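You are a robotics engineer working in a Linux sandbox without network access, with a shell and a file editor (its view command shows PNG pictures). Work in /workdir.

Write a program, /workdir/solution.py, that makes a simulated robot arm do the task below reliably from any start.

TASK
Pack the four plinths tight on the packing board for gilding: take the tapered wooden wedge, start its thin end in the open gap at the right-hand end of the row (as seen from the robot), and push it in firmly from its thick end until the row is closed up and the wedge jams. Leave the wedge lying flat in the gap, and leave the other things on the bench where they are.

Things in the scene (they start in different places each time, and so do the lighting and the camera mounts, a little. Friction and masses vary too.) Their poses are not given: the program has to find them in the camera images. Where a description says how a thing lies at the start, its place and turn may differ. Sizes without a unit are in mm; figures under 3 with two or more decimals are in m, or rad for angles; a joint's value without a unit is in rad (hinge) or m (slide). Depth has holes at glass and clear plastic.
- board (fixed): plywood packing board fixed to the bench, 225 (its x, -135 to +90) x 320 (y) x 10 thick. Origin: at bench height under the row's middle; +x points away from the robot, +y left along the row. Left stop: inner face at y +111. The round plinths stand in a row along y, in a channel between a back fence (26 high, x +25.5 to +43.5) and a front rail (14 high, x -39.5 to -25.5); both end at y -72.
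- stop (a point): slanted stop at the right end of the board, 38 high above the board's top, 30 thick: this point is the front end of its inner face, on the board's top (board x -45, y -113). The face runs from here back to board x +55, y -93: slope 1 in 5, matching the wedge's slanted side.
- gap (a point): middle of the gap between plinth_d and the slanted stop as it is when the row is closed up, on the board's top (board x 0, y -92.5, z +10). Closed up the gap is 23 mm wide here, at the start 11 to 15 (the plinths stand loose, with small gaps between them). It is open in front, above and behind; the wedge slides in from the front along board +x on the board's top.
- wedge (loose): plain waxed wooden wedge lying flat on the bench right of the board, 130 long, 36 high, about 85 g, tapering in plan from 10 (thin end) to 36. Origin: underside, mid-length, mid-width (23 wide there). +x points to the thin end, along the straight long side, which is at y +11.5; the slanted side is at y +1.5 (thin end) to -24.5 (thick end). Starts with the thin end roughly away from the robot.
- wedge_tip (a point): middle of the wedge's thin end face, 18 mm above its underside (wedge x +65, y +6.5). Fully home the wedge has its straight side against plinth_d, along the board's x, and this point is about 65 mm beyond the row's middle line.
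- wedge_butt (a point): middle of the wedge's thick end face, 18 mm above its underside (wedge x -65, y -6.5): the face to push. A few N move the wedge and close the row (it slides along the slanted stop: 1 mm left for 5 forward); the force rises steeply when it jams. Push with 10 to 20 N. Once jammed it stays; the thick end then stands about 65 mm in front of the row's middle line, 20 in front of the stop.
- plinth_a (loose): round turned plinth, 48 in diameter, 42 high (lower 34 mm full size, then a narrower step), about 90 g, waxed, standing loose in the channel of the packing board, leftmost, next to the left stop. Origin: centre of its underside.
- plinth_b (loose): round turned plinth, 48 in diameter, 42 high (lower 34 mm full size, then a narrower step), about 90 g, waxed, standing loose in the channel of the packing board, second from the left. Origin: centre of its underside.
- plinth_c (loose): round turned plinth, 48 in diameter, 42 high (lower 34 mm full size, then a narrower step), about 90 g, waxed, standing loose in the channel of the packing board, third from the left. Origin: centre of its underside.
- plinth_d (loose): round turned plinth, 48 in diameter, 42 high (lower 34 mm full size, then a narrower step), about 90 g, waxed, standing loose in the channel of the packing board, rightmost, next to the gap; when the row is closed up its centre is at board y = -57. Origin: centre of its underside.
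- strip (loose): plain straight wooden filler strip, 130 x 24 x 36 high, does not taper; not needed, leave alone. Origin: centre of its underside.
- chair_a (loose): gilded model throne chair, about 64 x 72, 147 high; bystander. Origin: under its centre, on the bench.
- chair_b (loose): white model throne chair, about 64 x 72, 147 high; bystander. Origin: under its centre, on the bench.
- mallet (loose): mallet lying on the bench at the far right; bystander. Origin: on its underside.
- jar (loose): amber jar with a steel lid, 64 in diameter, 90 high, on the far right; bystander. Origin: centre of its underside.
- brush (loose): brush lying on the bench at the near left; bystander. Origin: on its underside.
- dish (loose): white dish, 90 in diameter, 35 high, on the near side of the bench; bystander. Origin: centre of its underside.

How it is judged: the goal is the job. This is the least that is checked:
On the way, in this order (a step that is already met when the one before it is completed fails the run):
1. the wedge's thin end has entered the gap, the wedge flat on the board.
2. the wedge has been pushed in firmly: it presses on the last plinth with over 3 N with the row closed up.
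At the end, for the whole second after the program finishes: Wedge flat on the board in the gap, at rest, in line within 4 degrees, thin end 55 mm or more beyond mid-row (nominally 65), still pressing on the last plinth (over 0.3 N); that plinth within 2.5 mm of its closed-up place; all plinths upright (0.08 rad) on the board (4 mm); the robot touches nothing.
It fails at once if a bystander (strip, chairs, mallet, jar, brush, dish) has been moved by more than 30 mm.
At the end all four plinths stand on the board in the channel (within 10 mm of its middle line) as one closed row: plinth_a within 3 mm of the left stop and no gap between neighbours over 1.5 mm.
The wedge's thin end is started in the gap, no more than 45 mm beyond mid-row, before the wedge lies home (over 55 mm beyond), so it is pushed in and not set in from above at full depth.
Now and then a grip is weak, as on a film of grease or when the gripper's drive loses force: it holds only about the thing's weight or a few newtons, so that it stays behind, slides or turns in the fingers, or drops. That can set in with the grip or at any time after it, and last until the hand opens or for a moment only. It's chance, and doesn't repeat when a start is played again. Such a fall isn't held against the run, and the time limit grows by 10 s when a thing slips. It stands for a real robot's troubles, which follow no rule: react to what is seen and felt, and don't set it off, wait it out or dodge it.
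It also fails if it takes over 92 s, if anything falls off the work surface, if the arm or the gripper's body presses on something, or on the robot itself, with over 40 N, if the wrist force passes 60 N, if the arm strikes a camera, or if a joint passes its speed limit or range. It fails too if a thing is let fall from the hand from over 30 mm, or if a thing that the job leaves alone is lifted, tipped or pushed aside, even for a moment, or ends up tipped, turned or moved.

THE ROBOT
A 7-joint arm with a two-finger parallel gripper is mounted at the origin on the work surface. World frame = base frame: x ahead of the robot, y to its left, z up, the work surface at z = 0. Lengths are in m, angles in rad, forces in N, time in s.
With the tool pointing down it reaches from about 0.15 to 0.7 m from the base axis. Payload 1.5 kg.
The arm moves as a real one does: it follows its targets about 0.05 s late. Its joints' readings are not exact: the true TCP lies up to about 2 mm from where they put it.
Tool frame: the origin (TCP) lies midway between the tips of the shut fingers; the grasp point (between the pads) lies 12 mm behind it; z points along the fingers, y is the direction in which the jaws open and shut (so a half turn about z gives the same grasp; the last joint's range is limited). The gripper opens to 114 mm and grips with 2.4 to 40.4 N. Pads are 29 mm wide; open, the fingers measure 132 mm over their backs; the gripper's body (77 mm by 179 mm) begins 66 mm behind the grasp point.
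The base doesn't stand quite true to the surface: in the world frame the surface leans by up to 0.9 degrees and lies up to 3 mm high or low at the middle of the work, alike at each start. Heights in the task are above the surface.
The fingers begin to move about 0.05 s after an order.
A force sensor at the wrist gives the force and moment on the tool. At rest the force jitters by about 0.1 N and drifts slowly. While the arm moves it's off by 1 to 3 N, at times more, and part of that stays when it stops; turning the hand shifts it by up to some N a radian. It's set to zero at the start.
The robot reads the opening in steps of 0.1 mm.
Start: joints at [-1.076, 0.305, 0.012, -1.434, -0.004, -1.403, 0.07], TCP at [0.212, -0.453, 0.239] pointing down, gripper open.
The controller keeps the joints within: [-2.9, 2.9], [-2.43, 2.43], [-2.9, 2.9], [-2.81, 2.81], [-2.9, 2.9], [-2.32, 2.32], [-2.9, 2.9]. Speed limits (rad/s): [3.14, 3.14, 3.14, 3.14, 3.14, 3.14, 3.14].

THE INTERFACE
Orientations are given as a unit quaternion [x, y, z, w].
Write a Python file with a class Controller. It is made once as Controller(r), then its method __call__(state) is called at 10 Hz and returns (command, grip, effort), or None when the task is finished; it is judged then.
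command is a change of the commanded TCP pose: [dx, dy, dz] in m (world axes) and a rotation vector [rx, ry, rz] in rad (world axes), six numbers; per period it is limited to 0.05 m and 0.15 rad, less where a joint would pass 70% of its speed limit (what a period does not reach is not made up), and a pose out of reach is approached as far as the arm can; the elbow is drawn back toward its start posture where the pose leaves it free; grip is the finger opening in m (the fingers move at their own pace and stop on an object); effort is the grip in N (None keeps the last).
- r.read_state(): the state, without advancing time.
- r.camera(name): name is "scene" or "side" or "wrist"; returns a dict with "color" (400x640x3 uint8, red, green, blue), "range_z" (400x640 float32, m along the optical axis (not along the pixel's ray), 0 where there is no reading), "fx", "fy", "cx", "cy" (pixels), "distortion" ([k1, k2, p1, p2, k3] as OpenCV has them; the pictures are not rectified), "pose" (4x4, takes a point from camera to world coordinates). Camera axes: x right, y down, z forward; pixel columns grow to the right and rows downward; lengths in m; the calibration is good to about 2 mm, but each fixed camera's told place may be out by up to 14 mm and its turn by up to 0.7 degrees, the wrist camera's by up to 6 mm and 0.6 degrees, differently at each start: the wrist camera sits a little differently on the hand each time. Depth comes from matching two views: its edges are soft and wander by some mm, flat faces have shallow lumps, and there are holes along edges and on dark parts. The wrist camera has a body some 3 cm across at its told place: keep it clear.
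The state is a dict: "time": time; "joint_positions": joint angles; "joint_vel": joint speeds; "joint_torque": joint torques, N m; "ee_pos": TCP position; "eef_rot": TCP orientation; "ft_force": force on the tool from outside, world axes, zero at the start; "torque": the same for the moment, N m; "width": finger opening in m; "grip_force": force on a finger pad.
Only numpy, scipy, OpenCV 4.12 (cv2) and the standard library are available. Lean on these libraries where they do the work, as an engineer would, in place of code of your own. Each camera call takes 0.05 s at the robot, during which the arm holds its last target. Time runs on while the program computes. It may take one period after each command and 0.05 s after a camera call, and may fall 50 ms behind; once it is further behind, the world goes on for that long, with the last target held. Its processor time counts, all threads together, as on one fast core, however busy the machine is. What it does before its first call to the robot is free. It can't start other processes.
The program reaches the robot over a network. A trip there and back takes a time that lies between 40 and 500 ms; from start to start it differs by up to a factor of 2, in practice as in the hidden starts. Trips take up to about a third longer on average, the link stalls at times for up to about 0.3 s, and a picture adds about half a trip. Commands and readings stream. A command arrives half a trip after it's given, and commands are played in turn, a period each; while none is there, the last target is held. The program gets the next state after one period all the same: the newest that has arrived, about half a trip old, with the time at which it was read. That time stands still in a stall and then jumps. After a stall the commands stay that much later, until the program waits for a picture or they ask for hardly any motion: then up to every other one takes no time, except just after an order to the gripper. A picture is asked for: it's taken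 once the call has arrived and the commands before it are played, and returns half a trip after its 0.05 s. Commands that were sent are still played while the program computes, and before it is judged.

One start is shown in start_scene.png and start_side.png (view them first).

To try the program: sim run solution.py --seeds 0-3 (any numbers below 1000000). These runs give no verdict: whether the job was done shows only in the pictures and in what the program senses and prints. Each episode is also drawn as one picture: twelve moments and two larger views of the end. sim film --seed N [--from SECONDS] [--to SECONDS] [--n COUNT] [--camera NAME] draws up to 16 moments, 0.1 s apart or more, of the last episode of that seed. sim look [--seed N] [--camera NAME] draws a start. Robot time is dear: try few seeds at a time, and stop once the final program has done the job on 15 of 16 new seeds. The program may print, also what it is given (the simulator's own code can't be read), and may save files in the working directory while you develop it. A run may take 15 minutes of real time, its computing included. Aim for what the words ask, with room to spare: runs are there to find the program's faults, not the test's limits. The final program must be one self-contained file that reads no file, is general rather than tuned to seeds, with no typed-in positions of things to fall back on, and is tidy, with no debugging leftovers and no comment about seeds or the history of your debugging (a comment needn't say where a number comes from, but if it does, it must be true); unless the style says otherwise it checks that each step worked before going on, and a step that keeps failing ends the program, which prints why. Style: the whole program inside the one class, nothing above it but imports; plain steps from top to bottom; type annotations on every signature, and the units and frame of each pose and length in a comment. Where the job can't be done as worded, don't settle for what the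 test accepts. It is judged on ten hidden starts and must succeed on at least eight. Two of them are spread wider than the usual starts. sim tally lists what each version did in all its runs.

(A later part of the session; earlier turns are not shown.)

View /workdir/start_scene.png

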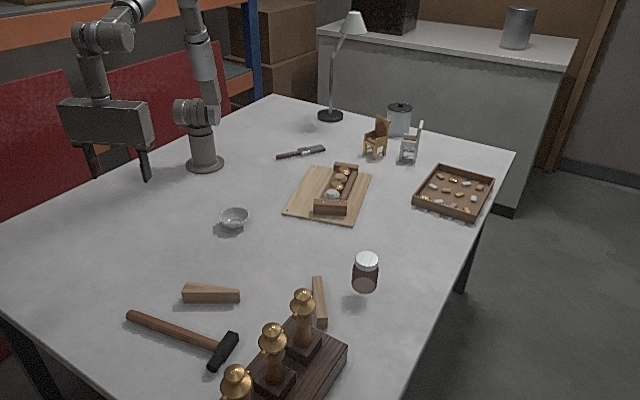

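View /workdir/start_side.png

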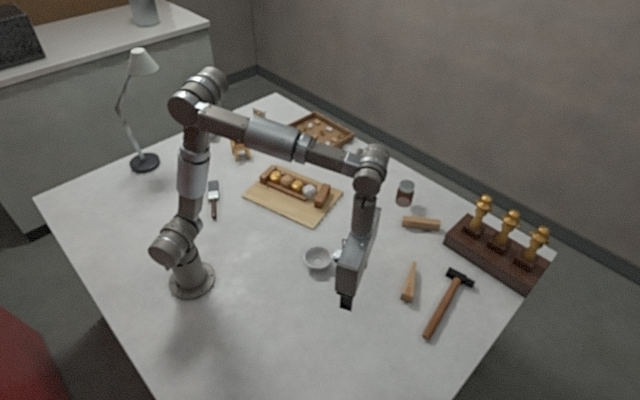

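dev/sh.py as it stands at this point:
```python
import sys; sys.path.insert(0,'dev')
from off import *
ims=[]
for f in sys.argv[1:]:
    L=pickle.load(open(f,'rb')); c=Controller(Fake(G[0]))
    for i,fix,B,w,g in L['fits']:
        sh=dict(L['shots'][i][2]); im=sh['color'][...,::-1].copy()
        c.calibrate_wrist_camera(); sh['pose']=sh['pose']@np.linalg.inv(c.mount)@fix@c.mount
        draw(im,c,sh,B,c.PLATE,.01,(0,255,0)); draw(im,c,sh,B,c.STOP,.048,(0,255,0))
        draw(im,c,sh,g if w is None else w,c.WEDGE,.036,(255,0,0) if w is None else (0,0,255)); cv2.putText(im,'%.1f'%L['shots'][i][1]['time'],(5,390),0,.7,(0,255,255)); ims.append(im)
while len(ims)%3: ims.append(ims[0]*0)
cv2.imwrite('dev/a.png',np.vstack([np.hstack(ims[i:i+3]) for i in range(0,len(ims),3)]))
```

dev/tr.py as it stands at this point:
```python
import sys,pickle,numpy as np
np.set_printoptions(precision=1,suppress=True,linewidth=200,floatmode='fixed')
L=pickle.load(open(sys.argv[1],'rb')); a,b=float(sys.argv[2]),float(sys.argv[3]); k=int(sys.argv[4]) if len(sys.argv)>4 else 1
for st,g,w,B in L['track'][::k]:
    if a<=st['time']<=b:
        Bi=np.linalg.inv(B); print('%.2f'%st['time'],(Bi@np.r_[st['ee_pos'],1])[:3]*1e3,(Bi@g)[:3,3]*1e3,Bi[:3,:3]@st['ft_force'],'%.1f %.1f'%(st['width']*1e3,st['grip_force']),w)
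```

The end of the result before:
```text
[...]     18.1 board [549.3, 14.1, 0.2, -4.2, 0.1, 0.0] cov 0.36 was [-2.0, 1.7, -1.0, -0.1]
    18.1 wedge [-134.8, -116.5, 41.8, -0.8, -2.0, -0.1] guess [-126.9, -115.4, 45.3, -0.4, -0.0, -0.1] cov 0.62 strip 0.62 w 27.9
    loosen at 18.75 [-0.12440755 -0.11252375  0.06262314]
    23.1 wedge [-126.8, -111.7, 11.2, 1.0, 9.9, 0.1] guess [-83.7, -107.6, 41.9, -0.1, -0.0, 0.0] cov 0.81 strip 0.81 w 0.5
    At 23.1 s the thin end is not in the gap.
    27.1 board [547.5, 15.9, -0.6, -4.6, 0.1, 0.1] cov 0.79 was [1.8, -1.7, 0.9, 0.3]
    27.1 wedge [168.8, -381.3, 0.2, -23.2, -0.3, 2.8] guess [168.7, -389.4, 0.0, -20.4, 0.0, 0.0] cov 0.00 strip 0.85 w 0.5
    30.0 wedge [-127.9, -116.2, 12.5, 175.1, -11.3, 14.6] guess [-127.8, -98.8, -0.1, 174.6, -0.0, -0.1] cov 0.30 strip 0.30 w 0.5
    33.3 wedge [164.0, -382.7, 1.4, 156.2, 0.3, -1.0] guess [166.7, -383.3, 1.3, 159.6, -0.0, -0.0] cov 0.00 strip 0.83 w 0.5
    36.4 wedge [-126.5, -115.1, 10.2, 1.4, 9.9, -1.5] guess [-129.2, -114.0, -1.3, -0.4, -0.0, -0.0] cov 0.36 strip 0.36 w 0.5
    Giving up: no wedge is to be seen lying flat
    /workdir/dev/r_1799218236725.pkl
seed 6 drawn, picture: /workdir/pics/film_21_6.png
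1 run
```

```bash
cd /workdir; python3 dev/sh.py dev/r_1799218195251.pkl dev/r_1799218236725.pkl; python3 dev/tr.py dev/r_1799218195251.pkl 15.5 19; sim film --seed 4 --from 15.5 --to 18.5 --n 12 --camera wrist
```

View /workdir/dev/a.png

```text
15.60 [-142.9 -245.4   38.1] [-143.2 -191.6   38.0] [ 0.6  0.8 -1.0] 27.6 10.0 carry/move
15.71 [-142.9 -232.6   38.1] [-143.2 -178.3   38.0] [ 0.6 -0.7 -1.1] 27.6 10.0 carry/move
15.80 [-143.0 -220.9   38.1] [-143.2 -165.6   38.0] [ 0.0  0.4 -1.4] 27.6 10.0 carry/move
15.91 [-143.0 -206.6   38.1] [-143.2 -153.8   38.0] [ 0.5 -0.0 -1.6] 27.6 10.0 carry/move
15.98 [-143.0 -196.5   38.1] [-143.2 -143.2   38.0] [ 0.3 -0.6 -1.7] 27.6 10.0 carry/move
16.11 [-143.1 -179.9   38.0] [-143.2 -134.1   38.0] [ 0.7 -0.1 -0.9] 31.5 0.0 carry/move
16.21 [-145.6 -171.2   38.5] [-145.6 -171.2   38.5] [-1.9 -3.7  4.9] 32.8 4.4 carry/move
16.28 [-145.4 -170.3   38.9] [-145.6 -171.2   38.5] [ 0.2 -7.4  4.4] 33.0 4.6 carry/put_down/settle
16.41 [-144.6 -163.9   42.6] [-145.6 -171.2   38.5] [ -4.2 -13.7  23.7] 30.0 14.7 carry/put_down/settle
16.51 [-141.5 -136.9   40.4] [-145.6 -171.2   38.5] [ 0.2  4.2 -0.8] 19.9 0.0 carry/put_down/settle
16.61 [-141.8 -145.4   39.6] [-145.6 -171.2   38.5] [ 6.1 -1.9 -1.1] 8.7 0.0 carry/put_down/settle
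16.71 [-146.0 -176.4   40.1] [-145.6 -171.2   38.5] [-0.9 -4.4  0.6] 1.2 0.0 carry/put_down/settle
16.79 [-144.6 -166.0   39.0] [-145.6 -171.2   38.5] [ 0.5 -1.7  0.7] 0.5 0.0 carry/put_down/settle
16.89 [-146.4 -167.5   39.0] [-145.6 -171.2   38.5] [-1.0  1.1  1.0] 0.5 0.0 carry/put_down/settle
16.95 [-146.2 -169.2   39.0] [-145.6 -171.2   38.5] [0.3 0.2 0.1] 0.5 0.0 carry/put_down/settle
17.10 [-144.5 -168.7   38.9] [-145.6 -171.2   38.5] [ 0.6  0.5 -0.8] 0.5 0.0 carry/put_down/settle
17.16 [-145.4 -169.4   39.0] [-145.6 -171.2   38.5] [ 0.1  0.3 -0.4] 0.5 0.0 carry/put_down/settle
17.28 [-144.9 -170.5   39.1] [-145.6 -171.2   38.5] [ 0.3  0.3 -0.1] 0.5 0.0 carry/put_down/settle
17.40 [-144.9 -171.6   39.1] [-145.6 -171.2   38.5] [ 0.6 -0.1 -0.3] 0.5 0.0 carry/put_down/settle
17.49 [-145.0 -171.7   38.9] [-145.6 -171.2   38.5] [ 0.9  0.5 -0.5] 0.5 0.0 carry/put_down/settle
17.58 [-145.3 -172.0   38.7] [-145.6 -171.2   39.9] [ 0.5  0.5 -0.4] 0.5 0.0 survey/move
17.71 [-145.5 -172.3   38.5] [-145.5 -171.2   44.0] [ 0.7  0.5 -0.4] 0.5 0.0 survey/move
17.76 [-145.6 -172.4   38.4] [-145.5 -171.2   50.5] [ 0.9  0.5 -0.3] 0.5 0.0 survey/move
17.91 [-145.7 -172.3   38.3] [-145.5 -171.2   58.9] [ 0.5  0.6 -0.4] 0.5 0.0 survey/move
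17.98 [-146.2 -172.2   38.4] [-145.5 -171.2   68.5] [ 0.7  0.4 -0.4] 0.5 0.0 survey/move
18.07 [-147.6 -172.2   38.5] [-145.5 -171.2   78.4] [ 0.6  0.3 -0.5] 0.5 0.0 survey/move
18.20 [-147.9 -171.9   44.5] [-145.5 -171.2   88.0] [ 0.7 -0.2 -0.7] 0.5 0.0 survey/move
18.28 [-147.1 -171.7   51.4] [-145.4 -171.2   96.4] [ 0.1  0.2 -1.8] 0.5 0.0 survey/move
18.40 [-146.3 -171.3   63.0] [-145.4 -171.2  102.9] [-0.3 -0.2 -0.2] 0.5 0.0 survey/move
18.50 [-145.8 -171.4   73.5] [-145.4 -171.2  107.0] [ 0.2  0.3 -0.6] 0.5 0.0 survey/move
18.59 [-145.6 -171.4   82.8] [-145.4 -171.2  108.5] [-0.2 -0.1 -1.0] 0.5 0.0 survey/move
18.67 [-145.5 -171.4   89.9] [-145.2 -171.3  110.1] [-0.3  0.9 -0.4] 0.5 0.0 survey/move
18.80 [-145.3 -171.5  100.2] [-144.5 -171.5  115.0] [ 0.5 -0.2 -0.8] 0.5 0.0 survey/move
18.91 [-145.3 -171.5  105.8] [-143.5 -171.8  123.0] [ 0.5  0.1 -0.2] 0.5 0.0 survey/move
18.99 [-145.2 -171.6  108.0] [-142.1 -172.2  133.9] [ 0.7  0.1 -0.0] 0.5 0.0 survey/move
picture: /workdir/pics/part_0_4.png
```

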